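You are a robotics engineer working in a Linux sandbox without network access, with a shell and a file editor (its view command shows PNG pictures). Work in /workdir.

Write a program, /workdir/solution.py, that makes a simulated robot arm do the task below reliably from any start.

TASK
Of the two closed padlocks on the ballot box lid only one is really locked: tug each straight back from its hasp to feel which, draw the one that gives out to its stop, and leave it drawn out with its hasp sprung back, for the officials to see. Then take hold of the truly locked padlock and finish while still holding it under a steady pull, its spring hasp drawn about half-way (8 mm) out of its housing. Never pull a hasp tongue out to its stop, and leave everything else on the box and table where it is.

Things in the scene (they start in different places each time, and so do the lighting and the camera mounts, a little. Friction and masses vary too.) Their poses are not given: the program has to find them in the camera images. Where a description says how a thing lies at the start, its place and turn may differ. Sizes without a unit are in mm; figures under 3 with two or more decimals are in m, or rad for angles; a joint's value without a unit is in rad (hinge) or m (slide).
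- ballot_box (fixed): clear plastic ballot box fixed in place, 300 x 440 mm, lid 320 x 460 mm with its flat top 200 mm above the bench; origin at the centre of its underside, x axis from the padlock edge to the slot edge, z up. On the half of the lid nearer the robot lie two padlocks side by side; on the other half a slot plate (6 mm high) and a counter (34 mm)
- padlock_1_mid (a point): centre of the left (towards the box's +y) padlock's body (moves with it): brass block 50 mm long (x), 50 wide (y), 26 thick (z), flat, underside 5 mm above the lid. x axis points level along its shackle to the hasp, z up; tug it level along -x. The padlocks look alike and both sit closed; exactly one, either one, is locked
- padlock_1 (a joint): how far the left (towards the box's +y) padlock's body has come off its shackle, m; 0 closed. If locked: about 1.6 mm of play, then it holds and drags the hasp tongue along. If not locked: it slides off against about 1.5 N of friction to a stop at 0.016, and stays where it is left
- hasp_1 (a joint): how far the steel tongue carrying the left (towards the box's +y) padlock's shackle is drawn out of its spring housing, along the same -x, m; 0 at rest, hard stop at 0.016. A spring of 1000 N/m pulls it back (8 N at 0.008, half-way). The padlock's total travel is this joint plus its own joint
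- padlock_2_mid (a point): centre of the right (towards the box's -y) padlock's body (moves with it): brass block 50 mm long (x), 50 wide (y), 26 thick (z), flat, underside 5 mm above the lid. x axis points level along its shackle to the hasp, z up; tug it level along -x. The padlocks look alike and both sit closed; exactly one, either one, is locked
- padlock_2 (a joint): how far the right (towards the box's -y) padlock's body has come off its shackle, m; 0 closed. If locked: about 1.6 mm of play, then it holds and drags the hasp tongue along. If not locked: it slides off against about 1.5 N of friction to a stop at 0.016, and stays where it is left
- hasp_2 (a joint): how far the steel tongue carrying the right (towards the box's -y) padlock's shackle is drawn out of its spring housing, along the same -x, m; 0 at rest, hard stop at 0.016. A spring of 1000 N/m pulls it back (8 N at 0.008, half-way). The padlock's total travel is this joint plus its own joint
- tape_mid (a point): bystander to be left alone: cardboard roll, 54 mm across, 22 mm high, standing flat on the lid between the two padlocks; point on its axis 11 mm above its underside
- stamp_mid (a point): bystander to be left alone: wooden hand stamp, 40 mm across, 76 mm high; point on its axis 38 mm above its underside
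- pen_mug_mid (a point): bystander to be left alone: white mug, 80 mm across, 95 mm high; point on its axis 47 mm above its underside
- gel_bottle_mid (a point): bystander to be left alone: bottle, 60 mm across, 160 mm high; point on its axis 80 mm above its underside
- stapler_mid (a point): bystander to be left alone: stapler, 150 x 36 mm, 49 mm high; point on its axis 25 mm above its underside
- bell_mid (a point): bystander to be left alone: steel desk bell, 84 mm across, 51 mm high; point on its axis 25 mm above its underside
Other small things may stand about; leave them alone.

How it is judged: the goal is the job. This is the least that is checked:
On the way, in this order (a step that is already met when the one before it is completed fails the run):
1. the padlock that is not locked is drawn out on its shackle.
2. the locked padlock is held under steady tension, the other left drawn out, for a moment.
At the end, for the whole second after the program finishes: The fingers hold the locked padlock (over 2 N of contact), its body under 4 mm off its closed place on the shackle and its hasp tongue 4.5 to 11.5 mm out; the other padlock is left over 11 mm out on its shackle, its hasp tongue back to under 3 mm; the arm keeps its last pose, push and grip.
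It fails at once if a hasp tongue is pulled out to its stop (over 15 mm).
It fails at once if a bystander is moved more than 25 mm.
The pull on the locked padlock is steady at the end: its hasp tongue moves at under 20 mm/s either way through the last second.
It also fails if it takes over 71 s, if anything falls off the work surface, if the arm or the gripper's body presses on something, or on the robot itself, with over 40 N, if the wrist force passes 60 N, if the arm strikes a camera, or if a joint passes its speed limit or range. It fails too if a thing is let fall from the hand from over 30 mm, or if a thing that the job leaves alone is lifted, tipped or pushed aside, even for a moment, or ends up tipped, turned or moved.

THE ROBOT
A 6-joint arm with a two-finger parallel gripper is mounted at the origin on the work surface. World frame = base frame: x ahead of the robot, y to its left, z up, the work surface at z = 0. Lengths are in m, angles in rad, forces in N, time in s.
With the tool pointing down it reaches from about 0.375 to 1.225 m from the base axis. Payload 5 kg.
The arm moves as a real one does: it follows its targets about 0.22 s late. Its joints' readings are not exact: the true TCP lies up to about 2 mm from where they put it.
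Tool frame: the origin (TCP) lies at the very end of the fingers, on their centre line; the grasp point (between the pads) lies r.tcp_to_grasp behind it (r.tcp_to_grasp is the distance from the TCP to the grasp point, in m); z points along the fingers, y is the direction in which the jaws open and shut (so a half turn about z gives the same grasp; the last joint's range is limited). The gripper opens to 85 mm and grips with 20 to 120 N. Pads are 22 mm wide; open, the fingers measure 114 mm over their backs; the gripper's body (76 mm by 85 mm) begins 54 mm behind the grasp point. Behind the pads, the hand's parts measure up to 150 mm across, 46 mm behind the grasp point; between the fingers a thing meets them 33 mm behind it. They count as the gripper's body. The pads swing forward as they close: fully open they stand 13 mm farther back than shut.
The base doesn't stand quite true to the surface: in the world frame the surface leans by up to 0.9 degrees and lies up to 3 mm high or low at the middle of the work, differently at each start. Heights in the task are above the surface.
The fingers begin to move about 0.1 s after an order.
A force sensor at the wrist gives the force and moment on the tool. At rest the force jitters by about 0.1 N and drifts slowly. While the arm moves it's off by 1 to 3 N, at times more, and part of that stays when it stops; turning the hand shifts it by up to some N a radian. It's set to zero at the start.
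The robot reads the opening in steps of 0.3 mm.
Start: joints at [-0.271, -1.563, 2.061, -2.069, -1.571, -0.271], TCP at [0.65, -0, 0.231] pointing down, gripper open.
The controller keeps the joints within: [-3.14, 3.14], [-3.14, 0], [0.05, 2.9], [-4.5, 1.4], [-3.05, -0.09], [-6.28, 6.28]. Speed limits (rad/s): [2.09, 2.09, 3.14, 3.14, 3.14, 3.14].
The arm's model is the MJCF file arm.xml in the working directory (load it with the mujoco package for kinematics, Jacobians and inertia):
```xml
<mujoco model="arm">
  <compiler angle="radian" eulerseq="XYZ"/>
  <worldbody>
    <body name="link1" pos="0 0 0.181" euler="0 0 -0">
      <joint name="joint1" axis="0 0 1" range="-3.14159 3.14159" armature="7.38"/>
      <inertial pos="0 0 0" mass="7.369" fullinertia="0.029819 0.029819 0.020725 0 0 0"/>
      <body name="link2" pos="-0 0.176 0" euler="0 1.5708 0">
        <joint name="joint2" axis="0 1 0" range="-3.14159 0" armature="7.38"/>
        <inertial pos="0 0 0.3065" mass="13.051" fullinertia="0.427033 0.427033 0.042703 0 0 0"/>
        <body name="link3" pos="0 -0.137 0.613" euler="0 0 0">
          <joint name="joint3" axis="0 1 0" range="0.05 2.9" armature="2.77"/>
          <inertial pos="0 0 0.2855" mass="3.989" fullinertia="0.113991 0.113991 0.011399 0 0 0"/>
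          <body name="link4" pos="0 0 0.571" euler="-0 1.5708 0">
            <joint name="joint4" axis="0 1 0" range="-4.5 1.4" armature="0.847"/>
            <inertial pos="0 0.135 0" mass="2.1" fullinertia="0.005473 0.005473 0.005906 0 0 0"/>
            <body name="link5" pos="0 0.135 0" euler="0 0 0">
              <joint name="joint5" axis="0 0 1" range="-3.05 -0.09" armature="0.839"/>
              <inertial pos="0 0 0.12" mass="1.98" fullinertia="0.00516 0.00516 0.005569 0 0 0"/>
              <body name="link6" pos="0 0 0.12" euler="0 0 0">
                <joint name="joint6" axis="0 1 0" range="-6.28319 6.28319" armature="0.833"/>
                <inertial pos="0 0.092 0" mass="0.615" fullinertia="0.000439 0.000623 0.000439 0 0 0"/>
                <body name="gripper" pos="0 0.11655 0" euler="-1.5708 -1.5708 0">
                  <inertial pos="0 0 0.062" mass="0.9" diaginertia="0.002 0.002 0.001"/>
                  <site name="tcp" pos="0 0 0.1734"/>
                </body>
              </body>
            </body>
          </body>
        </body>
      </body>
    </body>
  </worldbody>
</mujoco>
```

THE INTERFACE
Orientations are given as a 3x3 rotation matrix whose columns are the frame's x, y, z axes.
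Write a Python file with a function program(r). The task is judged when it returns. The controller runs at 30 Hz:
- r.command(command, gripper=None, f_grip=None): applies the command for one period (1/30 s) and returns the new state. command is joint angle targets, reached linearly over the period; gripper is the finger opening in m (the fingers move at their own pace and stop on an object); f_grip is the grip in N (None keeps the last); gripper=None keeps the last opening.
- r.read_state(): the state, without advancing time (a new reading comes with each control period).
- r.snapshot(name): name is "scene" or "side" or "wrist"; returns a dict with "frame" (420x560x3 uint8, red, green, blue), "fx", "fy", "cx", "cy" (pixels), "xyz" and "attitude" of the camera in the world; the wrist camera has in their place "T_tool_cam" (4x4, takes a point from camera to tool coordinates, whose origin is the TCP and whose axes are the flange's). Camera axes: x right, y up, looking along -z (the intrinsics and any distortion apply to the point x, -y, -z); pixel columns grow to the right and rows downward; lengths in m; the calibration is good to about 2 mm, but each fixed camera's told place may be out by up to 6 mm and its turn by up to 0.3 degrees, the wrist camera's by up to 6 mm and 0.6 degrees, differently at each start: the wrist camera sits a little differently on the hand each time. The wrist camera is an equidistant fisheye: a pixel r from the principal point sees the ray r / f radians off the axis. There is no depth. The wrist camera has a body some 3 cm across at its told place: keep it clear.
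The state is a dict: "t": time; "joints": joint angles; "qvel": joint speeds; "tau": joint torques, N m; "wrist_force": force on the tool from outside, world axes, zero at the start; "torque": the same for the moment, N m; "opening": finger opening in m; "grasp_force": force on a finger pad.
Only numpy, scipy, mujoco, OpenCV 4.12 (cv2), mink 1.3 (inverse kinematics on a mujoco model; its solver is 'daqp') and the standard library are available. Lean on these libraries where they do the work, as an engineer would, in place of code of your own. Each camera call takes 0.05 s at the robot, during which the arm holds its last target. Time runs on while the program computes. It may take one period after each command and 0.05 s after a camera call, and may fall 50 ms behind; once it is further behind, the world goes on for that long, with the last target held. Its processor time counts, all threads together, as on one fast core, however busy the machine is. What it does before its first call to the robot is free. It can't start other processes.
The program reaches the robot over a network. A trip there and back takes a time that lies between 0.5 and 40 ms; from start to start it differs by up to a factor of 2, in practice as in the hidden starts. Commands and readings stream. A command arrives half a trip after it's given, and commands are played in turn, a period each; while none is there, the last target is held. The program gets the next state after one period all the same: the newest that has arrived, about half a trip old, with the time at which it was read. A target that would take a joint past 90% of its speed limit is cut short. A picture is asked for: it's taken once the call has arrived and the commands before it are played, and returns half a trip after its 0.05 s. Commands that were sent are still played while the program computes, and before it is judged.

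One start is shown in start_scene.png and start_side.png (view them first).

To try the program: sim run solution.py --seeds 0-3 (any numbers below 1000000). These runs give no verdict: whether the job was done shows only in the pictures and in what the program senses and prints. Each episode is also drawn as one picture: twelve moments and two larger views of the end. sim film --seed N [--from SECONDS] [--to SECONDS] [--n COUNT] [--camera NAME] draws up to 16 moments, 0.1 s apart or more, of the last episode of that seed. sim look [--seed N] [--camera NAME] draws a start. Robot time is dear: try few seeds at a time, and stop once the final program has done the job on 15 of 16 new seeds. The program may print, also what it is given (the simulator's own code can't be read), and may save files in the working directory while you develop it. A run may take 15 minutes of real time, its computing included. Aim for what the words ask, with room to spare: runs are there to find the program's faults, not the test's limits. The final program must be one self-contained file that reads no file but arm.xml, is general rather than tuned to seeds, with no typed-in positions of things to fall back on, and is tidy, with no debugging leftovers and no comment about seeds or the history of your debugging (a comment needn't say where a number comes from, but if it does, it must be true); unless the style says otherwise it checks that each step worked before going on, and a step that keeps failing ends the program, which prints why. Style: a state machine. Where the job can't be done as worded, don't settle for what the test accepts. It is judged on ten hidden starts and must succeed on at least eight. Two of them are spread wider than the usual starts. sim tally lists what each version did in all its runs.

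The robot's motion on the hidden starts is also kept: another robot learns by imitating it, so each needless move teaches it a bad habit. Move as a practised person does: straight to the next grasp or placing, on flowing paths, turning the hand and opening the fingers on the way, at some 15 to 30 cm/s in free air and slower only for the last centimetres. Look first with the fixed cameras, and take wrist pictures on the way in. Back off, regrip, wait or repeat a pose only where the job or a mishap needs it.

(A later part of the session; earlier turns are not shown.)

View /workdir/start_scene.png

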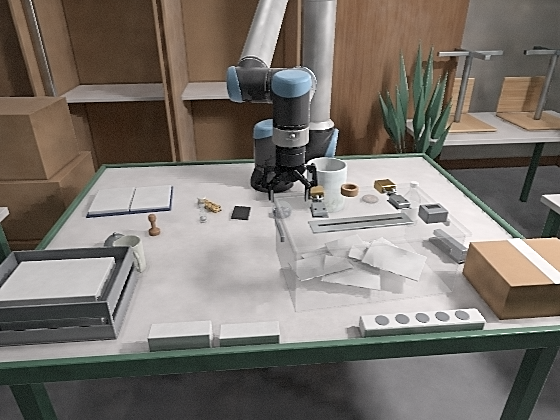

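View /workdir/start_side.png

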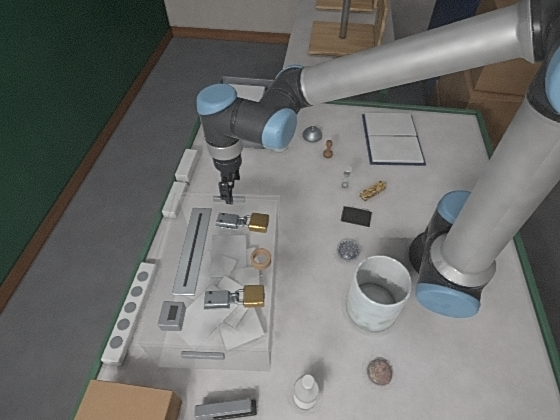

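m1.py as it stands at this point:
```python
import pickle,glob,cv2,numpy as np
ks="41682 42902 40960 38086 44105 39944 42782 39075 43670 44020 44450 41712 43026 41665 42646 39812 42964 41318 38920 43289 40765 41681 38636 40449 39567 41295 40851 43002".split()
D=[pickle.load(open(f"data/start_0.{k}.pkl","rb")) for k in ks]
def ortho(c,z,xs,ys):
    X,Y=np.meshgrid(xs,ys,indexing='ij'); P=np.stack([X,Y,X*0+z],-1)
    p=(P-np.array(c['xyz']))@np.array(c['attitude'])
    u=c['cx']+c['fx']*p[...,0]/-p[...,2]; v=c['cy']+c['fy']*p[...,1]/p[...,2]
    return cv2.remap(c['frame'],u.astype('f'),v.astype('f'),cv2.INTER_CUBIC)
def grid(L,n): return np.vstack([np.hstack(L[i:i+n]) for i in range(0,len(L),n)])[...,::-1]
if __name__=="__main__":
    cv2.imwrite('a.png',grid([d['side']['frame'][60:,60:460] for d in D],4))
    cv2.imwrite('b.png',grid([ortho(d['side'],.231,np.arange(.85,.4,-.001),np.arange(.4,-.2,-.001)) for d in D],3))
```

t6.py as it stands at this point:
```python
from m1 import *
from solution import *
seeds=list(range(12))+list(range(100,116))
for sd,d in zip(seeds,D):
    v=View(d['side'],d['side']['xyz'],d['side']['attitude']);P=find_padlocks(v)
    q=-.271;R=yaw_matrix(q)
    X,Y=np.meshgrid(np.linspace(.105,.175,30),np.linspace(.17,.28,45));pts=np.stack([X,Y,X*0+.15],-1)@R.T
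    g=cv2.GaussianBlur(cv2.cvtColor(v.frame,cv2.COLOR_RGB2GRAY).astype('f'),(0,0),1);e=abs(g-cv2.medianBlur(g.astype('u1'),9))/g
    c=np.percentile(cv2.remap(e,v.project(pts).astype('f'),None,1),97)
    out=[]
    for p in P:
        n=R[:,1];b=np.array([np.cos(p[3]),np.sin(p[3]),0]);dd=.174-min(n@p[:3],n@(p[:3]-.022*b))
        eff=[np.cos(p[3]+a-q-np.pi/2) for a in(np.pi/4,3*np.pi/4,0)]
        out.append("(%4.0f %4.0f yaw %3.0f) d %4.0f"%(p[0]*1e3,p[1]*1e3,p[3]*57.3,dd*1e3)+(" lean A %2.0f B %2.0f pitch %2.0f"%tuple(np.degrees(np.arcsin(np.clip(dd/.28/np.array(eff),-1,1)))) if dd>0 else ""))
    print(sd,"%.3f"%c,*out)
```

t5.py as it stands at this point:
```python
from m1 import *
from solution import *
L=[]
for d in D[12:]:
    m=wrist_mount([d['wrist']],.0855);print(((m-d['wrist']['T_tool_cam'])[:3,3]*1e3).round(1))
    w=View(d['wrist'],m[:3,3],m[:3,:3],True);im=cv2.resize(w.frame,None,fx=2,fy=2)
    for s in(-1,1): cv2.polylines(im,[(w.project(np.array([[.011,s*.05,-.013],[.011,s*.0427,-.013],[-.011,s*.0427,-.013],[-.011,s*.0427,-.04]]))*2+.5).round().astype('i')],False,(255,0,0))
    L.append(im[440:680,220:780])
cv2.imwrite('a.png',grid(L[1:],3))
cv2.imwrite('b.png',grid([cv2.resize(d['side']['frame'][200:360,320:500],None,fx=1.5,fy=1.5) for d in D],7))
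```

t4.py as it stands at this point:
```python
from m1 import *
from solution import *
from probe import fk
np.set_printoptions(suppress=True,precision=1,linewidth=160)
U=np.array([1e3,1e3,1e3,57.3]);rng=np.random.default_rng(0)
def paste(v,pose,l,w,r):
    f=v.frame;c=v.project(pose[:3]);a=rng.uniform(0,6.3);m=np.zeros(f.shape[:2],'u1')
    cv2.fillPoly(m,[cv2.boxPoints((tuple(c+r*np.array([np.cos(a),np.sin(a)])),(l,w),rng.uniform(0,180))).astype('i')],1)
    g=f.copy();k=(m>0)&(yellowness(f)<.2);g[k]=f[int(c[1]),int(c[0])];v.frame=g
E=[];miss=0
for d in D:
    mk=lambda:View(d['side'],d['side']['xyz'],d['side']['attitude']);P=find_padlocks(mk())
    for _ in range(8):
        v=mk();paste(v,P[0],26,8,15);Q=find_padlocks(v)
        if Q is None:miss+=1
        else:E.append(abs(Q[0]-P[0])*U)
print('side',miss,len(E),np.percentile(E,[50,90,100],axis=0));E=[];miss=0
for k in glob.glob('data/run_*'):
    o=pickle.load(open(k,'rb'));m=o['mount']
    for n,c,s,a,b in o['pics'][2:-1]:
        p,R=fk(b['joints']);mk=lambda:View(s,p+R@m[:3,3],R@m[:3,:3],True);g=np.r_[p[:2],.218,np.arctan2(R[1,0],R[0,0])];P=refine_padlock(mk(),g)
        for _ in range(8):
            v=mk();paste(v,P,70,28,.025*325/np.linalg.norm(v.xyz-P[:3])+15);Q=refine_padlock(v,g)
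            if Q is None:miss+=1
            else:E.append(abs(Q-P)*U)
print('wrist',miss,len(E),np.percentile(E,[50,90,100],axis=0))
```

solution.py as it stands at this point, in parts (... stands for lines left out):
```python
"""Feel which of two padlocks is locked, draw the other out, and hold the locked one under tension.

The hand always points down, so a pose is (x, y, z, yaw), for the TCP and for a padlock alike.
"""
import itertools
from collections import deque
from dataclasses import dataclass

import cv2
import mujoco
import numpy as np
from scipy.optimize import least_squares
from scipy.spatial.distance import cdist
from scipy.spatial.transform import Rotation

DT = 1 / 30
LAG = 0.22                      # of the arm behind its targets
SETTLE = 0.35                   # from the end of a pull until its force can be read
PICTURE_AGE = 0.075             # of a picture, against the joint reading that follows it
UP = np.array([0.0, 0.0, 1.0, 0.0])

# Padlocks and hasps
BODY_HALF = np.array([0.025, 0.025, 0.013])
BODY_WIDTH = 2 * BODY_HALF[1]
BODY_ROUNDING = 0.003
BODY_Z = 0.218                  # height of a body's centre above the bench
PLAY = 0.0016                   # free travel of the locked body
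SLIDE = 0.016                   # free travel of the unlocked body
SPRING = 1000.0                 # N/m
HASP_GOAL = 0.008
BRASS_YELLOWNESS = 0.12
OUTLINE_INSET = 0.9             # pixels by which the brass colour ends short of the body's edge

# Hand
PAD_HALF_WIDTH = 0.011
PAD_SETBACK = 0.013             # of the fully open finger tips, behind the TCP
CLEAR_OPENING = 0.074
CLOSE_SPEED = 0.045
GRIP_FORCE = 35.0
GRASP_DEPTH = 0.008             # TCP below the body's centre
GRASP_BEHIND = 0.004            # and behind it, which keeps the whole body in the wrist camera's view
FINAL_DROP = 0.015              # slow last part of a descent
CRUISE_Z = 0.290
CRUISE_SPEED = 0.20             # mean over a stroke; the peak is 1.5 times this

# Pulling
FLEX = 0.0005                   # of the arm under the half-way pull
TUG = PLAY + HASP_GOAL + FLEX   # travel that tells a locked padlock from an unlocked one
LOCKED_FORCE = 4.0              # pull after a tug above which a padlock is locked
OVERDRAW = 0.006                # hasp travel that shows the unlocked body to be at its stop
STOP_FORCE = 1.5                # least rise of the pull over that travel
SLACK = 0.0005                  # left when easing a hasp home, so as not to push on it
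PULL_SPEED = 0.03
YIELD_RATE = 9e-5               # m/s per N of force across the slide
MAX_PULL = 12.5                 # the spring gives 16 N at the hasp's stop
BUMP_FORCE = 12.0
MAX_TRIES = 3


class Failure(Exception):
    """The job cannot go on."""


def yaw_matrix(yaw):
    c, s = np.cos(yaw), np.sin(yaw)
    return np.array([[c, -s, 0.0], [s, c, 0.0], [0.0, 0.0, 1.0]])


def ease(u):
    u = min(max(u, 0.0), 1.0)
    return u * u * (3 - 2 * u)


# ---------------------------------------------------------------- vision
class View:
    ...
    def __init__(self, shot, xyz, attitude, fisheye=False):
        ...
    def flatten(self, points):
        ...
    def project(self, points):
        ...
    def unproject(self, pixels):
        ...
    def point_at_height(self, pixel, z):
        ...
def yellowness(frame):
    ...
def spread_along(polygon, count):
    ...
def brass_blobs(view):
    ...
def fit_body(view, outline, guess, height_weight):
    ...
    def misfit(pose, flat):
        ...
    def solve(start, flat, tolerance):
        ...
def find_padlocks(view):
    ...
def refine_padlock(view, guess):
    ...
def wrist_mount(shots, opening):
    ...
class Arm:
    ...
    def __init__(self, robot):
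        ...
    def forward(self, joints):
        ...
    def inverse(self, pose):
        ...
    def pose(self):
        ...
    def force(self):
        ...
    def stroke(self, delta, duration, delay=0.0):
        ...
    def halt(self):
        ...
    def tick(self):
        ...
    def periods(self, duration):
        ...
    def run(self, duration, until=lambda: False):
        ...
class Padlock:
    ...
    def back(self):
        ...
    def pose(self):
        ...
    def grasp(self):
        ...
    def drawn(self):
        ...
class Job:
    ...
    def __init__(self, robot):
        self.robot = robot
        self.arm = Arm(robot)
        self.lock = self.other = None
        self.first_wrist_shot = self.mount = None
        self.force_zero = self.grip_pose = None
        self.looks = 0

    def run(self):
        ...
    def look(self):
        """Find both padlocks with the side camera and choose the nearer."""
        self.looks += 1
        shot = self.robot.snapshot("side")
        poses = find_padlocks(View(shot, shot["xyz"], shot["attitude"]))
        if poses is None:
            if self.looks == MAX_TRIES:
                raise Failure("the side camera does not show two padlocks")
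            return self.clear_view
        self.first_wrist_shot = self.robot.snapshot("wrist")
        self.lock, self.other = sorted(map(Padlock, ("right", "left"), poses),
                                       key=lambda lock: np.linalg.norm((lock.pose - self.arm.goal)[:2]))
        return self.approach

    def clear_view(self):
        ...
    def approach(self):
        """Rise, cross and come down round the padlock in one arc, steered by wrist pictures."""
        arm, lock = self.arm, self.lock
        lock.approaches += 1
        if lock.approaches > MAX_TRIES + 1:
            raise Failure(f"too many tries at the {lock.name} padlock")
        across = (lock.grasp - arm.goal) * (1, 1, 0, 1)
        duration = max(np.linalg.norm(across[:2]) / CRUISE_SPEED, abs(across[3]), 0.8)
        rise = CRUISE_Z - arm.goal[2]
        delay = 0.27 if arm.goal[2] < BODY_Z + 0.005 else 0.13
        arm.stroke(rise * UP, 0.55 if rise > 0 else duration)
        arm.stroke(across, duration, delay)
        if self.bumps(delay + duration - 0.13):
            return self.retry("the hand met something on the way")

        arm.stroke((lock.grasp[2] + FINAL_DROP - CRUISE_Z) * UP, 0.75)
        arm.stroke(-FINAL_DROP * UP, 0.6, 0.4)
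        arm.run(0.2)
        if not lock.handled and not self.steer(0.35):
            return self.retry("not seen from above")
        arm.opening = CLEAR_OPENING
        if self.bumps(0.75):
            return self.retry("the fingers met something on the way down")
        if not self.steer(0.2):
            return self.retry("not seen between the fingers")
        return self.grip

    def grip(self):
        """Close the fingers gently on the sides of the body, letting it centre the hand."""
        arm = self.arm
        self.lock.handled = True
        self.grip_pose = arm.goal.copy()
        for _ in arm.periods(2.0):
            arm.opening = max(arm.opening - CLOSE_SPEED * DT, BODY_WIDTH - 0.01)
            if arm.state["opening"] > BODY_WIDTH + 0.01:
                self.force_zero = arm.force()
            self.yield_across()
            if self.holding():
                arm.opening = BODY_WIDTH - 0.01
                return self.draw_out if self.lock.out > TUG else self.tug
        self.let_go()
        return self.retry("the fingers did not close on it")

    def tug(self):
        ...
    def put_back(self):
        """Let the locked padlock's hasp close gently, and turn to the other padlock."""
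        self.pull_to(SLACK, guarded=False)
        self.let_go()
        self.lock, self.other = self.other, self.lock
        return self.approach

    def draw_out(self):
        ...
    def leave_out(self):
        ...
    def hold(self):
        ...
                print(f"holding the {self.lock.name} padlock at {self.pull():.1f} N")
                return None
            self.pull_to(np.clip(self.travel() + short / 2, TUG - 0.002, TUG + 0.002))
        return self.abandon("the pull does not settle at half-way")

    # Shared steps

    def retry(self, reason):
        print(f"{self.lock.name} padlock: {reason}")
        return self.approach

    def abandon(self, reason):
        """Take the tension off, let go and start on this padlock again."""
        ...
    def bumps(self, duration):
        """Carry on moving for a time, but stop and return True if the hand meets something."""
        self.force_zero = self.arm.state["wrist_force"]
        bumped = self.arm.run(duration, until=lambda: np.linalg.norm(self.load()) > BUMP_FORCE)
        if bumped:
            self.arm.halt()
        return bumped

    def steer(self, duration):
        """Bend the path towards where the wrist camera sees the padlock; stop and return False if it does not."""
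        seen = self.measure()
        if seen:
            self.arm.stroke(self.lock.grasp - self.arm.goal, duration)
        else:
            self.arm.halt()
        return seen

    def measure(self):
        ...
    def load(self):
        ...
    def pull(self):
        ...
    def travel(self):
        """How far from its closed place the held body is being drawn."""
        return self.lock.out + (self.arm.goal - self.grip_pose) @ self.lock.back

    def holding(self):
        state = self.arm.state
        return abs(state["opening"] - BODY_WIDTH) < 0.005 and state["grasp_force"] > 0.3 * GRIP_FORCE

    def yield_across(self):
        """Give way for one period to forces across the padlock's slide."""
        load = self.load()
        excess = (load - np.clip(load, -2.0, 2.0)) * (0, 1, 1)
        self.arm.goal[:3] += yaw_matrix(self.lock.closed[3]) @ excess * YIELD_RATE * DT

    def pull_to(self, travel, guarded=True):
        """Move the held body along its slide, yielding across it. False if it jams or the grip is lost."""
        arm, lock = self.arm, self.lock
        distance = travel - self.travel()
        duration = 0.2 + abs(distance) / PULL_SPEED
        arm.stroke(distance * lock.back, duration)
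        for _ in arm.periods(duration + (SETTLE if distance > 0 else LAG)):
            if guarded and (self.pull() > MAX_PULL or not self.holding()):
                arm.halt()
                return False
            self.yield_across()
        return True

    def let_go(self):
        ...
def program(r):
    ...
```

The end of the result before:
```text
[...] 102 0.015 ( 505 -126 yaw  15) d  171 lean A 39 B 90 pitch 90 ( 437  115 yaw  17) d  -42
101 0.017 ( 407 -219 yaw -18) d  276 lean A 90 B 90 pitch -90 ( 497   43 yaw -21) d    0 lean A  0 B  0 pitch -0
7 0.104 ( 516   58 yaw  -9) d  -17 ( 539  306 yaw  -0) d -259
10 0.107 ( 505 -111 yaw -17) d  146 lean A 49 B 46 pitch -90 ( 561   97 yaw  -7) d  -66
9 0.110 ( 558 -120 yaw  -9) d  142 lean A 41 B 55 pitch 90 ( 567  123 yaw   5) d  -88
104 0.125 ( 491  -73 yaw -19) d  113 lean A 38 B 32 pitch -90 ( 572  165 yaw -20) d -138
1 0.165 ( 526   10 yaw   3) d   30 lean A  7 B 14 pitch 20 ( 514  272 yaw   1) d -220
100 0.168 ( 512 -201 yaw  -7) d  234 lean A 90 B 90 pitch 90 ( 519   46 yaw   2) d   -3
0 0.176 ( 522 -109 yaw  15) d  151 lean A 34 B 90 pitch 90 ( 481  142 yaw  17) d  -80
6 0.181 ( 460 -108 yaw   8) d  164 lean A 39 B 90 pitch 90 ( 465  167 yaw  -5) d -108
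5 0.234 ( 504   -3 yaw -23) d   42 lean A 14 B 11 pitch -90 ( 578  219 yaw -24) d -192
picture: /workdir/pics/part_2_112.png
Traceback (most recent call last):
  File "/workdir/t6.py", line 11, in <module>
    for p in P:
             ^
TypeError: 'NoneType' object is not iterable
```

```bash
cd /workdir; cat > t7.py <<'E'
from m1 import *
from solution import *
L=[]
for i,d in enumerate(D):
    v=View(d['side'],d['side']['xyz'],d['side']['attitude'])
    if find_padlocks(v) is None:
        print(i,[(p.round(3),[round(1e3*fit_body(v,o,np.append(p,y),100)[1],2) for y in(-.4,.4)]) for p,o in brass_blobs(v)])
        y=np.dstack([np.clip(yellowness(v.frame)*600,0,255).astype('u1')]*3)
        L+=[cv2.resize(a[110:290,180:380],None,fx=3,fy=3) for a in(v.frame,y)]
cv2.imwrite('a.png',grid(L,2))
E
python t7.py; sed -i 's/for p in P:/for p in P or []:/' t6.py; python t6.py | tail -10
```

View /workdir/a.png

```text
18 [(array([ 0.517, -0.231,  0.218]), [np.float64(2.39), np.float64(2.44)]), (array([0.508, 0.01 , 0.218]), [np.float64(0.76), np.float64(0.77)]), (array([1.13 , 0.384, 0.218]), [inf, inf])]
19 [(array([ 0.525, -0.032,  0.218]), [np.float64(0.77), np.float64(0.77)])]
106 0.108
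107 0.166
108 0.103 ( 490  -60 yaw  -3) d  105 lean A 26 B 44 pitch 90 ( 508  216 yaw -12) d -169
109 0.012 ( 425  -16 yaw  14) d   87 lean A 19 B 90 pitch 39 ( 371  206 yaw  14) d -113
110 0.191 ( 489  -58 yaw -16) d   99 lean A 30 B 30 pitch -90 ( 540  193 yaw  -8) d -153
111 0.160 ( 482 -242 yaw -10) d  280 lean A 90 B 90 pitch 90 ( 547   -6 yaw  -4) d   38 lean A  9 B 14 pitch 45
112 0.198 ( 511  -62 yaw  -9) d  100 lean A 27 B 35 pitch 90 ( 568  188 yaw -17) d -159
113 0.215 ( 487 -156 yaw  -8) d  197 lean A 62 B 90 pitch 90 ( 531  107 yaw -13) d  -70
114 0.012 ( 442 -199 yaw  -9) d  250 lean A 90 B 90 pitch 90 ( 431   58 yaw   2) d   10 lean A  2 B  4 pitch  7
115 0.119 ( 529 -175 yaw   1) d  207 lean A 58 B 90 pitch 90 ( 483   56 yaw  11) d    0 lean A  0 B  0 pitch  0
```

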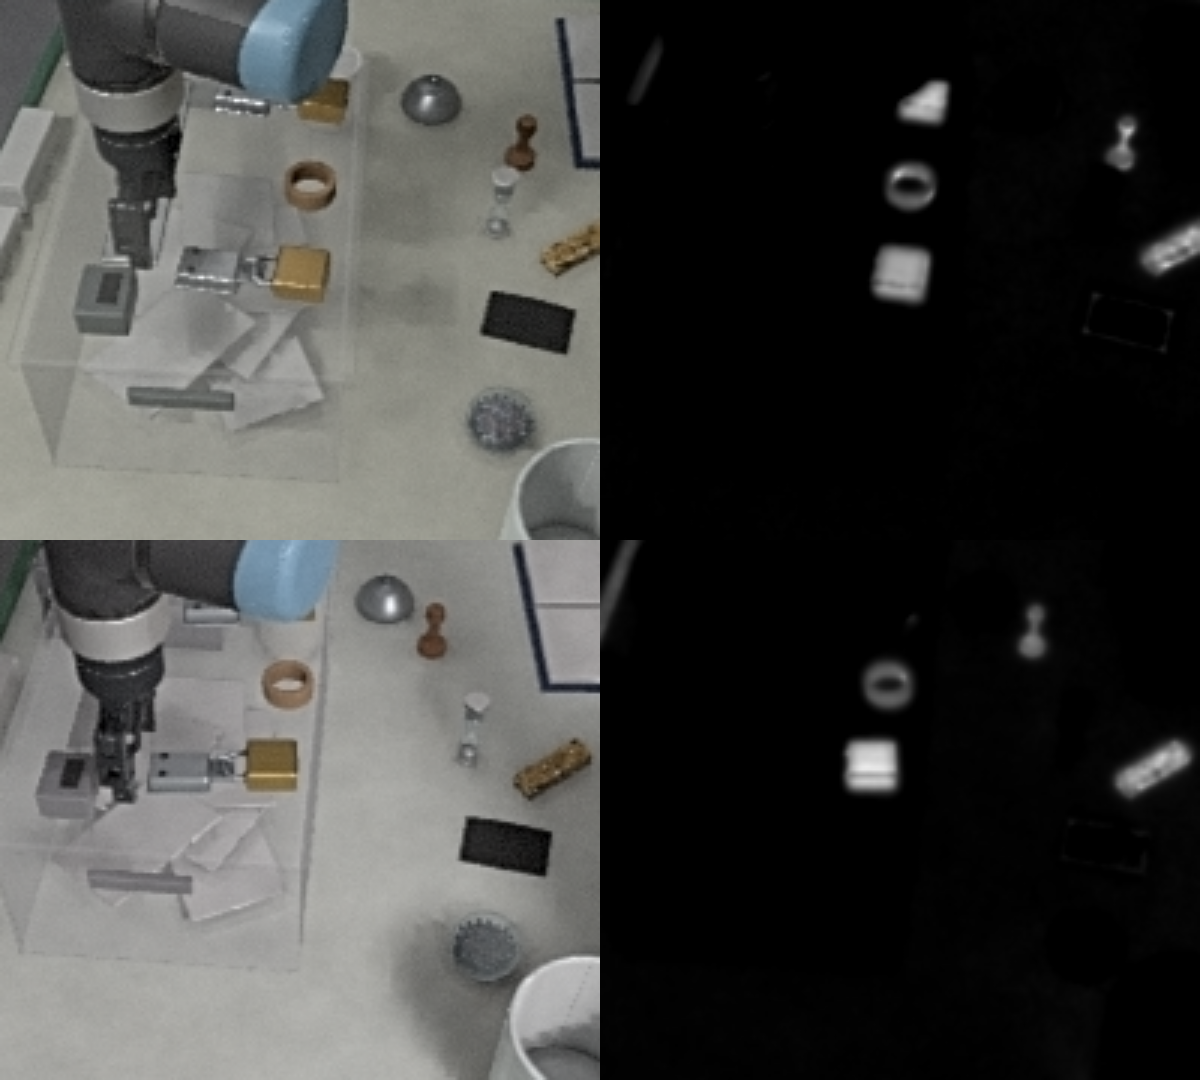

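```bash
cd /workdir; for a in 0.03 0.06; do cat > turn.py <<E
import numpy as np
def program(r):
    q=r.read_state()['joints']
    for i in range(30): r.command(q-np.eye(6)[0]*$a*min(1,i/20))
E
sim run turn.py --seeds 1 >/dev/null; done; sim tally | tail -2; cp solution.py v7.py; sed -n '/^def refine_padlock/,/^class Job/p' solution.py
```

```text
version 9, turn.py: 1 runs, on seeds 1; peak wrist force 0 N, highest fall 0 mm, largest shift of a thing to be left alone 0 mm
version 10, turn.py: 1 runs, on seeds 1; peak wrist force 0 N, highest fall 0 mm, largest shift of a thing to be left alone 1 mm
def refine_padlock(view, guess):
    """Pose of the padlock expected near `guess` in a wrist view, or None."""
    for point, outline in brass_blobs(view):
        if np.linalg.norm(point[:2] - guess[:2]) < 0.04:
            pose, misfit = fit_body(view, outline, np.append(point, guess[3]), 0.3)
            if misfit < 0.0015 and abs(pose[3] - guess[3]) < 0.35 and abs(pose[2] - BODY_Z) < 0.022:
                return pose
    return None


def wrist_mount(shots, opening):
    """The wrist camera's pose on the hand, shifted so that it sees the fully open pads where they are."""
    mount = np.array(shots[0]["T_tool_cam"])
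    view = View(shots[0], mount[:3, 3], mount[:3, :3], fisheye=True)
    # Only the fingers are dark in all the pictures.
    grey = np.max([cv2.cvtColor(shot["frame"], cv2.COLOR_RGB2GRAY) for shot in shots], axis=0)
    grey = cv2.GaussianBlur(np.minimum(grey, 110).astype(np.float32), (7, 7), 1.2)

    x, y, z = PAD_HALF_WIDTH, opening / 2, -PAD_SETBACK
    edges = [(np.linspace((-0.8 * x, y, z), (0.8 * x, y, z), 8), (0, -1, 0)),
             (np.linspace((-x, y, z - 0.004), (-x, y, z - 0.02), 4), (-1, 0, 0)),
             (np.linspace((x, y + 0.001, z), (x, y + 0.005, z), 3), (1, 0, 0))]
    probes = np.array([[(point + reach * np.array(outward)) * (1, side, 1)
                        for points, outward in edges for point in points for side in (-1, 1)]
                       for reach in (0.0008, -0.0008)])
    shift = np.zeros(3)
    for step, span in ((0.0016, 5), (0.0004, 3)):
        shifts = shift + step * (np.indices([2 * span + 1] * 3).reshape(3, -1).T - span)
        outer, inner = (cv2.remap(grey, view.project(points - shifts[:, None]).astype(np.float32),
                                  None, cv2.INTER_LINEAR) for points in probes)
        shift = shifts[np.argmax((outer - inner).mean(axis=1))]
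    mount[:3, 3] += shift
    return mount


# ---------------------------------------------------------------- motion

class Arm:
    """Moves the hand by summing smooth strokes; strokes that overlap blend into one flowing path."""

    def __init__(self, robot):
        self.model = mujoco.MjModel.from_xml_path("arm.xml")
        self.data = mujoco.MjData(self.model)
        self.site = self.data.site("tcp")
        self.robot = robot
        self.state = robot.read_state()
        self.joints = np.array(self.state["joints"])
        self.goal = self.pose()
        self.strokes = []
        self.clock = 0.0
        self.opening = None
        self.forces = deque([self.state["wrist_force"]], maxlen=4)

    def forward(self, joints):
        self.data.qpos[:] = joints
        mujoco.mj_kinematics(self.model, self.data)
        return self.site.xpos.copy(), self.site.xmat.reshape(3, 3).copy()

    def inverse(self, pose):
        joints, jacobian = self.joints.copy(), np.zeros((6, 6))
        wanted = yaw_matrix(pose[3]) * (1, -1, -1)
        for _ in range(2):
            position, attitude = self.forward(joints)
            mujoco.mj_comPos(self.model, self.data)
            mujoco.mj_jacSite(self.model, self.data, jacobian[:3], jacobian[3:], self.site.id)
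            turn = Rotation.from_matrix(wanted @ attitude.T).as_rotvec()
            joints += np.linalg.solve(jacobian, np.append(pose[:3] - position, turn))
        return joints

    def pose(self):
        position, attitude = self.forward(self.state["joints"])
        return np.append(position, np.arctan2(attitude[1, 0], attitude[0, 0]))

    def force(self):
        return np.mean(self.forces, axis=0)

    def stroke(self, delta, duration, delay=0.0):
        self.goal = self.goal + delta
        self.strokes.append((delta, self.clock + delay, duration))

    def halt(self):
        self.goal, self.strokes = self.pose(), []

    def tick(self):
        self.clock += DT
        self.strokes = [s for s in self.strokes if self.clock < s[1] + s[2]]
        to_go = sum(delta * (1 - ease((self.clock - start) / duration)) for delta, start, duration in self.strokes)
        self.joints = self.inverse(self.goal - to_go)
        self.state = self.robot.command(self.joints, gripper=self.opening, f_grip=GRIP_FORCE)
        self.forces.append(self.state["wrist_force"])

    def periods(self, duration):
        """Run for a time, yielding after each control period."""
        for _ in range(round(duration / DT)):
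            self.tick()
            yield

    def run(self, duration, until=lambda: False):
        """Run for a time; returns whether `until` cut it short."""
        return any(until() for _ in self.periods(duration))


# ---------------------------------------------------------------- the job

@dataclass
class Padlock:
    name: str
    closed: np.ndarray          # pose of the body when closed
    out: float = 0.0            # how far the body lies drawn out
    handled: bool = False
    approaches: int = 0

    @property
    def back(self):
        return np.array([-np.cos(self.closed[3]), -np.sin(self.closed[3]), 0.0, 0.0])

    @property
    def pose(self):
        return self.closed + self.out * self.back

    @property
    def grasp(self):
        """Hand pose for the grasp; the seen and the nominal height are trusted equally."""
        return self.pose + GRASP_BEHIND * self.back + ((BODY_Z - self.closed[2]) / 2 - GRASP_DEPTH) * UP

    @property
    def drawn(self):
        return self.out > SLIDE - 0.003


class Job:
```

```bash
cd /workdir; python - <<'E'
s=open('v7.py').read()
def rep(a,b):
    global s
    assert s.count(a)==1,a
    s=s.replace(a,b)
def between(a,b,new):
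    global s
    i=s.index(a);j=s.index(b,i);s=s[:i]+new+s[j:]
rep("The hand always points down, so a pose is (x, y, z, yaw), for the TCP and for a padlock alike.",
"""A padlock's pose is (x, y, z, yaw). The hand's is (x, y, z, yaw, lean x, lean y), the lean being the level part
of the unit vector from the TCP to the wrist.

A padlock is normally taken from above by its sides. Reaching to the right swings the robot's shoulder forward,
so when something stands there the hand leans instead, and pinches the body's ends above the shackle.""")
rep("UP = np.array([0.0, 0.0, 1.0, 0.0])","UP = np.array([0.0, 0.0, 1.0, 0.0, 0.0, 0.0])")
rep("CLOSE_SPEED = 0.045\n","NEAR_OPENING = 0.058            # below this the fingers close slowly\nTOUCH_FORCE = 20.0              # grip until the body is centred between the fingers\n")
rep("FINAL_DROP = 0.015              # slow last part of a descent\n","""PINCH_DEPTH = 0.008             # finger tips past the body's upper edge, in the leaning grasp
PINCH_RAISE = 0.003             # and their centre line above it
PINCH_BEHIND = 0.0007           # so that closing does not push the body against its hasp
SLOW_DROP = 0.012               # part of a descent that leads up to the last wrist picture
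LAST_DROP = 0.006               # part that follows it
""")
rep("CLEAR_OPENING =","GRIP_SETBACK = 0.0037           # the same when they hold a body\nCLEAR_OPENING =")
rep("\n# Pulling\n","""TURN_SPEED = 1.1                # rad/s, likewise

# Keeping the shoulder back
WRIST_TO_TCP = 0.28995
WRIST_OFFSET = 0.174            # of the wrist, to the left of the plane that joint 1 points along
LEAN_RANGE = np.radians([25, 64])
SHOULDER_EASY = 0.02            # turn of joint 1 past its start that needs no lean
SHOULDER_LIMIT = 0.055          # most turn allowed, when even the full lean falls short

# Pulling
""")
rep('''def ease(u):''','''def hand_attitude(pose):
    lean = np.hypot(*pose[4:]) + 1e-12
    tilt = Rotation.from_rotvec(np.array([-pose[5], pose[4], 0.0]) * np.arcsin(lean) / lean)
    return tilt.as_matrix() @ yaw_matrix(pose[3]) * (1, -1, -1)


def ease(u):''')
between("    # Only the fingers are dark","    x, y, z = PAD",'''    # The fingers stay put while the background changes; the cap keeps bright background edges from counting.
    greys = [cv2.cvtColor(shot["frame"], cv2.COLOR_RGB2GRAY).astype(np.float32) for shot in shots]
    grey = np.mean([np.minimum(g / float(np.percentile(g[::6, ::6], 60)), 1) for g in greys], axis=0)
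    grey = cv2.GaussianBlur(grey, (7, 7), 1.2)

''')
rep("def wrist_mount(",'''def shoulder_is_crowded(view, base_angle):
    """Whether anything but bare bench shows in the space just ahead of the robot's shoulder."""
    ahead, left = np.meshgrid(np.linspace(0.105, 0.19, 35), np.linspace(0.17, 0.28, 45))
    space = np.dstack([ahead, left, np.full_like(left, 0.15)]) @ yaw_matrix(base_angle).T
    grey = cv2.GaussianBlur(cv2.cvtColor(view.frame, cv2.COLOR_RGB2GRAY), (0, 0), 1)
    detail = cv2.absdiff(grey, cv2.medianBlur(grey, 9)) / (grey + 1.0)
    return np.percentile(cv2.remap(detail, view.project(space).astype(np.float32), None, cv2.INTER_LINEAR), 97) > 0.045


def wrist_mount(''')
rep("wanted = yaw_matrix(pose[3]) * (1, -1, -1)","wanted = hand_attitude(pose)")
rep("        return np.append(position, np.arctan2(attitude[1, 0], attitude[0, 0]))\n","""        pose = np.concatenate([position, [0.0], -attitude[:2, 2]])
        turned = attitude[:, 0] @ hand_attitude(pose)
        pose[3] = np.arctan2(-turned[1], turned[0])
        return pose
""")
rep("        self.opening = None\n","        self.opening = None\n        self.grip_force = TOUCH_FORCE\n")
rep("f_grip=GRIP_FORCE","f_grip=self.grip_force")
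rep("    handled: bool = False\n","    lean: float = 0.0           # of the hand that takes it, towards the body's +y\n    handled: bool = False\n")
between('''        """Hand pose for the grasp;''',"    @property\n    def drawn",'''        """Hand pose for taking hold of the body."""
        yaw, sin, cos = self.closed[3], np.sin(self.lean), np.cos(self.lean)
        axes = yaw_matrix(yaw)
        if self.lean:
            reach = PINCH_DEPTH + GRIP_SETBACK
            offset = (-PINCH_BEHIND, BODY_HALF[1] - reach * sin - PINCH_RAISE * cos,
                      BODY_HALF[2] - reach * cos + PINCH_RAISE * sin)
            yaw -= np.pi / 2
        else:  # the seen and the nominal height are trusted equally
            offset = (-GRASP_BEHIND, 0.0, (BODY_Z - self.closed[2]) / 2 - GRASP_DEPTH)
        return np.concatenate([self.pose[:3] + axes @ offset, [yaw], sin * axes[:2, 1]])

    def base_angle(self):
        """Angle of joint 1 while the hand holds the body half-way through a draw."""
        grasp = self.grasp
        wrist = grasp[:2] + TUG * self.back[:2] + WRIST_TO_TCP * grasp[4:]
        return np.arctan2(wrist[1], wrist[0]) - np.arcsin(WRIST_OFFSET / np.hypot(*wrist))

''')
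rep("        self.looks = 0\n","        self.start_angle = self.arm.joints[0]\n        self.crowded = False\n        self.looks = 0\n")
rep('''        poses = find_padlocks(View(shot, shot["xyz"], shot["attitude"]))
''','''        view = View(shot, shot["xyz"], shot["attitude"])
        poses = find_padlocks(view)
''')
rep('''        self.first_wrist_shot = self.robot.snapshot("wrist")
''','''        self.first_wrist_shot = self.robot.snapshot("wrist")
        self.crowded = shoulder_is_crowded(view, self.start_angle)
''')
rep("(lock.pose - self.arm.goal)[:2]","lock.pose[:2] - self.arm.goal[:2]")
between("        across = (lock.grasp","        rise =",'''        self.choose_lean()
        across = (lock.grasp - arm.goal) * (1 - UP)
        duration = max(np.linalg.norm(across[:2]) / CRUISE_SPEED, np.linalg.norm(across[3:]) / TURN_SPEED, 0.8)
''')
rep("arm.goal[2] < BODY_Z + 0.005 else","lock.handled or self.other.handled else")
rep("lock.grasp[2] + FINAL_DROP - CRUISE_Z","lock.grasp[2] + SLOW_DROP + LAST_DROP - CRUISE_Z")
rep("-FINAL_DROP * UP","-SLOW_DROP * UP")
rep("if not lock.handled and not self.steer(0.35)","if not lock.handled and not self.steer(LAST_DROP)")
rep("self.steer(0.2)","self.steer(0.0)")
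rep("def steer(self, duration):","def steer(self, height):")
rep("self.lock.grasp - self.arm.goal, duration)","self.lock.grasp + height * UP - self.arm.goal, 0.3)")
rep("Bend the path towards where the wrist camera sees the padlock; stop and return False if it does not.","Head for a height above the grasp, going by a wrist picture; stop and return False if that fails.")
between("        self.grip_pose = arm.goal.copy()","        self.let_go()\n        return self.retry(\"the fingers did not",'''        arm.grip_force = TOUCH_FORCE
        for _ in arm.periods(5.0):
            if arm.state["opening"] > NEAR_OPENING + 0.004:
                self.force_zero = arm.force()
            if np.linalg.norm(arm.state["wrist_force"] - self.force_zero) < CENTRED_FORCE:
                speed = 0.09 if arm.opening > NEAR_OPENING + 0.002 else 0.02
                arm.opening = max(arm.opening - speed * DT, BODY_WIDTH - 0.01)
            self.give_way((1, 1, 1))
            if self.holding():
                arm.opening, arm.grip_force = BODY_WIDTH - 0.01, GRIP_FORCE
                self.grip_pose = arm.goal.copy()
                return self.draw_out if self.lock.out > TUG else self.tug
            if arm.state["opening"] < BODY_WIDTH - 0.005:
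                break
''')
rep("BUMP_FORCE =","CENTRED_FORCE = 6.0             # the fingers pause while the hand is loaded more than this\nBUMP_FORCE =")
rep("of force across the slide","of force that the hand gives way to")
rep("(self.arm.goal - self.grip_pose) @ self.lock.back","(self.arm.goal - self.grip_pose)[:2] @ self.lock.back[:2]")
rep("BODY_WIDTH) < 0.005 and","BODY_WIDTH) < 0.003 and")
rep('''    def yield_across(self):
        """Give way for one period to forces across the padlock's slide."""''','''    def give_way(self, axes):
        """Give way for one period to forces along the chosen axes of the padlock."""''')
rep("2.0, 2.0)) * (0, 1, 1)","2.0, 2.0)) * axes")
rep("self.yield_across()","self.give_way((0, 1, 1))")
rep("arm.stroke(distance * lock.back, duration)","arm.stroke(distance * np.append(lock.back, (0, 0)), duration)")
rep("    def retry(self",'''    def choose_lean(self):
        """Lean the hand just enough to keep the shoulder back from whatever stands ahead of it."""
        lock = self.lock
        lock.lean = 0.0
        if not self.crowded or lock.base_angle() > self.start_angle - SHOULDER_EASY:
            return
        lock.lean = LEAN_RANGE[0]
        while lock.lean < LEAN_RANGE[1] and lock.base_angle() < self.start_angle:
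            lock.lean = min(lock.lean + 0.01, LEAN_RANGE[1])
        if lock.base_angle() < self.start_angle - SHOULDER_LIMIT:
            raise Failure(f"reaching the {lock.name} padlock would push aside what stands by the robot's shoulder")

    def retry(self''')
open('solution.py','w').write(s)
E
python t5.py | tr '\n' ' '; python - <<'E'
from m1 import *
from solution import *
print([int(shoulder_is_crowded(View(d['side'],d['side']['xyz'],d['side']['attitude']),-.271)) for d in D])
for k in glob.glob('data/run_*'):
    o=pickle.load(open(k,'rb'));S=[p[2] for p in o['pics'] if p[1]=='wrist'][:2];T=S[0]['T_tool_cam']
    print(k,*[((m-T)[:3,3]*1e3).round(1) for m in(o['mount'],wrist_mount(S,.0855),wrist_mount(S[:1],.0855),wrist_mount(S[1:],.0855))])
E
```

View /workdir/a.png

```text
[4.8 1.6 1.6] [3.6 0.4 3.2] [-1.6  2.  -4.4] [ 3.2 -1.6  0.4] [4.  2.4 2.4] [ 0. -4.  2.] [0.4 0.4 3.2] [ 1.2 -0.4 -0.8] [ 4.8  1.6 -2.4] [-1.6 -4.4  1.6] [4.4 0.8 4.4] [2.8 0.  1.6] [ 2.4 -0.4 -2. ] [-4.   0.4  0.8] [ 3.6  1.2 -2.4] [-2.   1.2 -4.8] [1, 1, 0, 0, 0, 1, 1, 1, 0, 1, 1, 0, 1, 0, 0, 0, 1, 0, 1, 1, 1, 0, 1, 1, 1, 1, 0, 1]
data/run_0.40960.pkl [5.6 0.  0. ] [5.6 0.  0.4] [ 6.   0.  -0.4] [5.6 0.  0.4]
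data/run_0.41712.pkl [ 4.4 -0.8 -1.2] [ 6.  -0.8 -2. ] [ 5.2 -0.8 -2. ] [ 6.  -0.8 -2. ]
data/run_0.39567.pkl [ 5.2  2.  -7.2] [ 0.8 -2.   1.2] [ 2.4 -0.4 -2. ] [ 0.8 -2.   1.2]
data/run_0.44020.pkl [ 0.  -1.6  2.4] [ 0.4 -1.6  2.8] [ 0.4 -1.6  2.8] [ 0.8 -1.6  2.4]
data/run_0.42902.pkl [3.2 5.2 2. ] [3.2 4.8 2.4] [3.2 4.8 2.4] [3.6 5.2 2. ]
data/run_0.38086.pkl [0.4 0.8 3.6] [0.4 0.8 4. ] [-0.4  0.8  3.6] [0.4 0.8 4. ]
data/run_0.41682.pkl [ 3.6 -1.2  3.6] [ 4.  -0.8  3.6] [ 4.  -0.8  3.6] [ 4.  -0.8  3.6]
```

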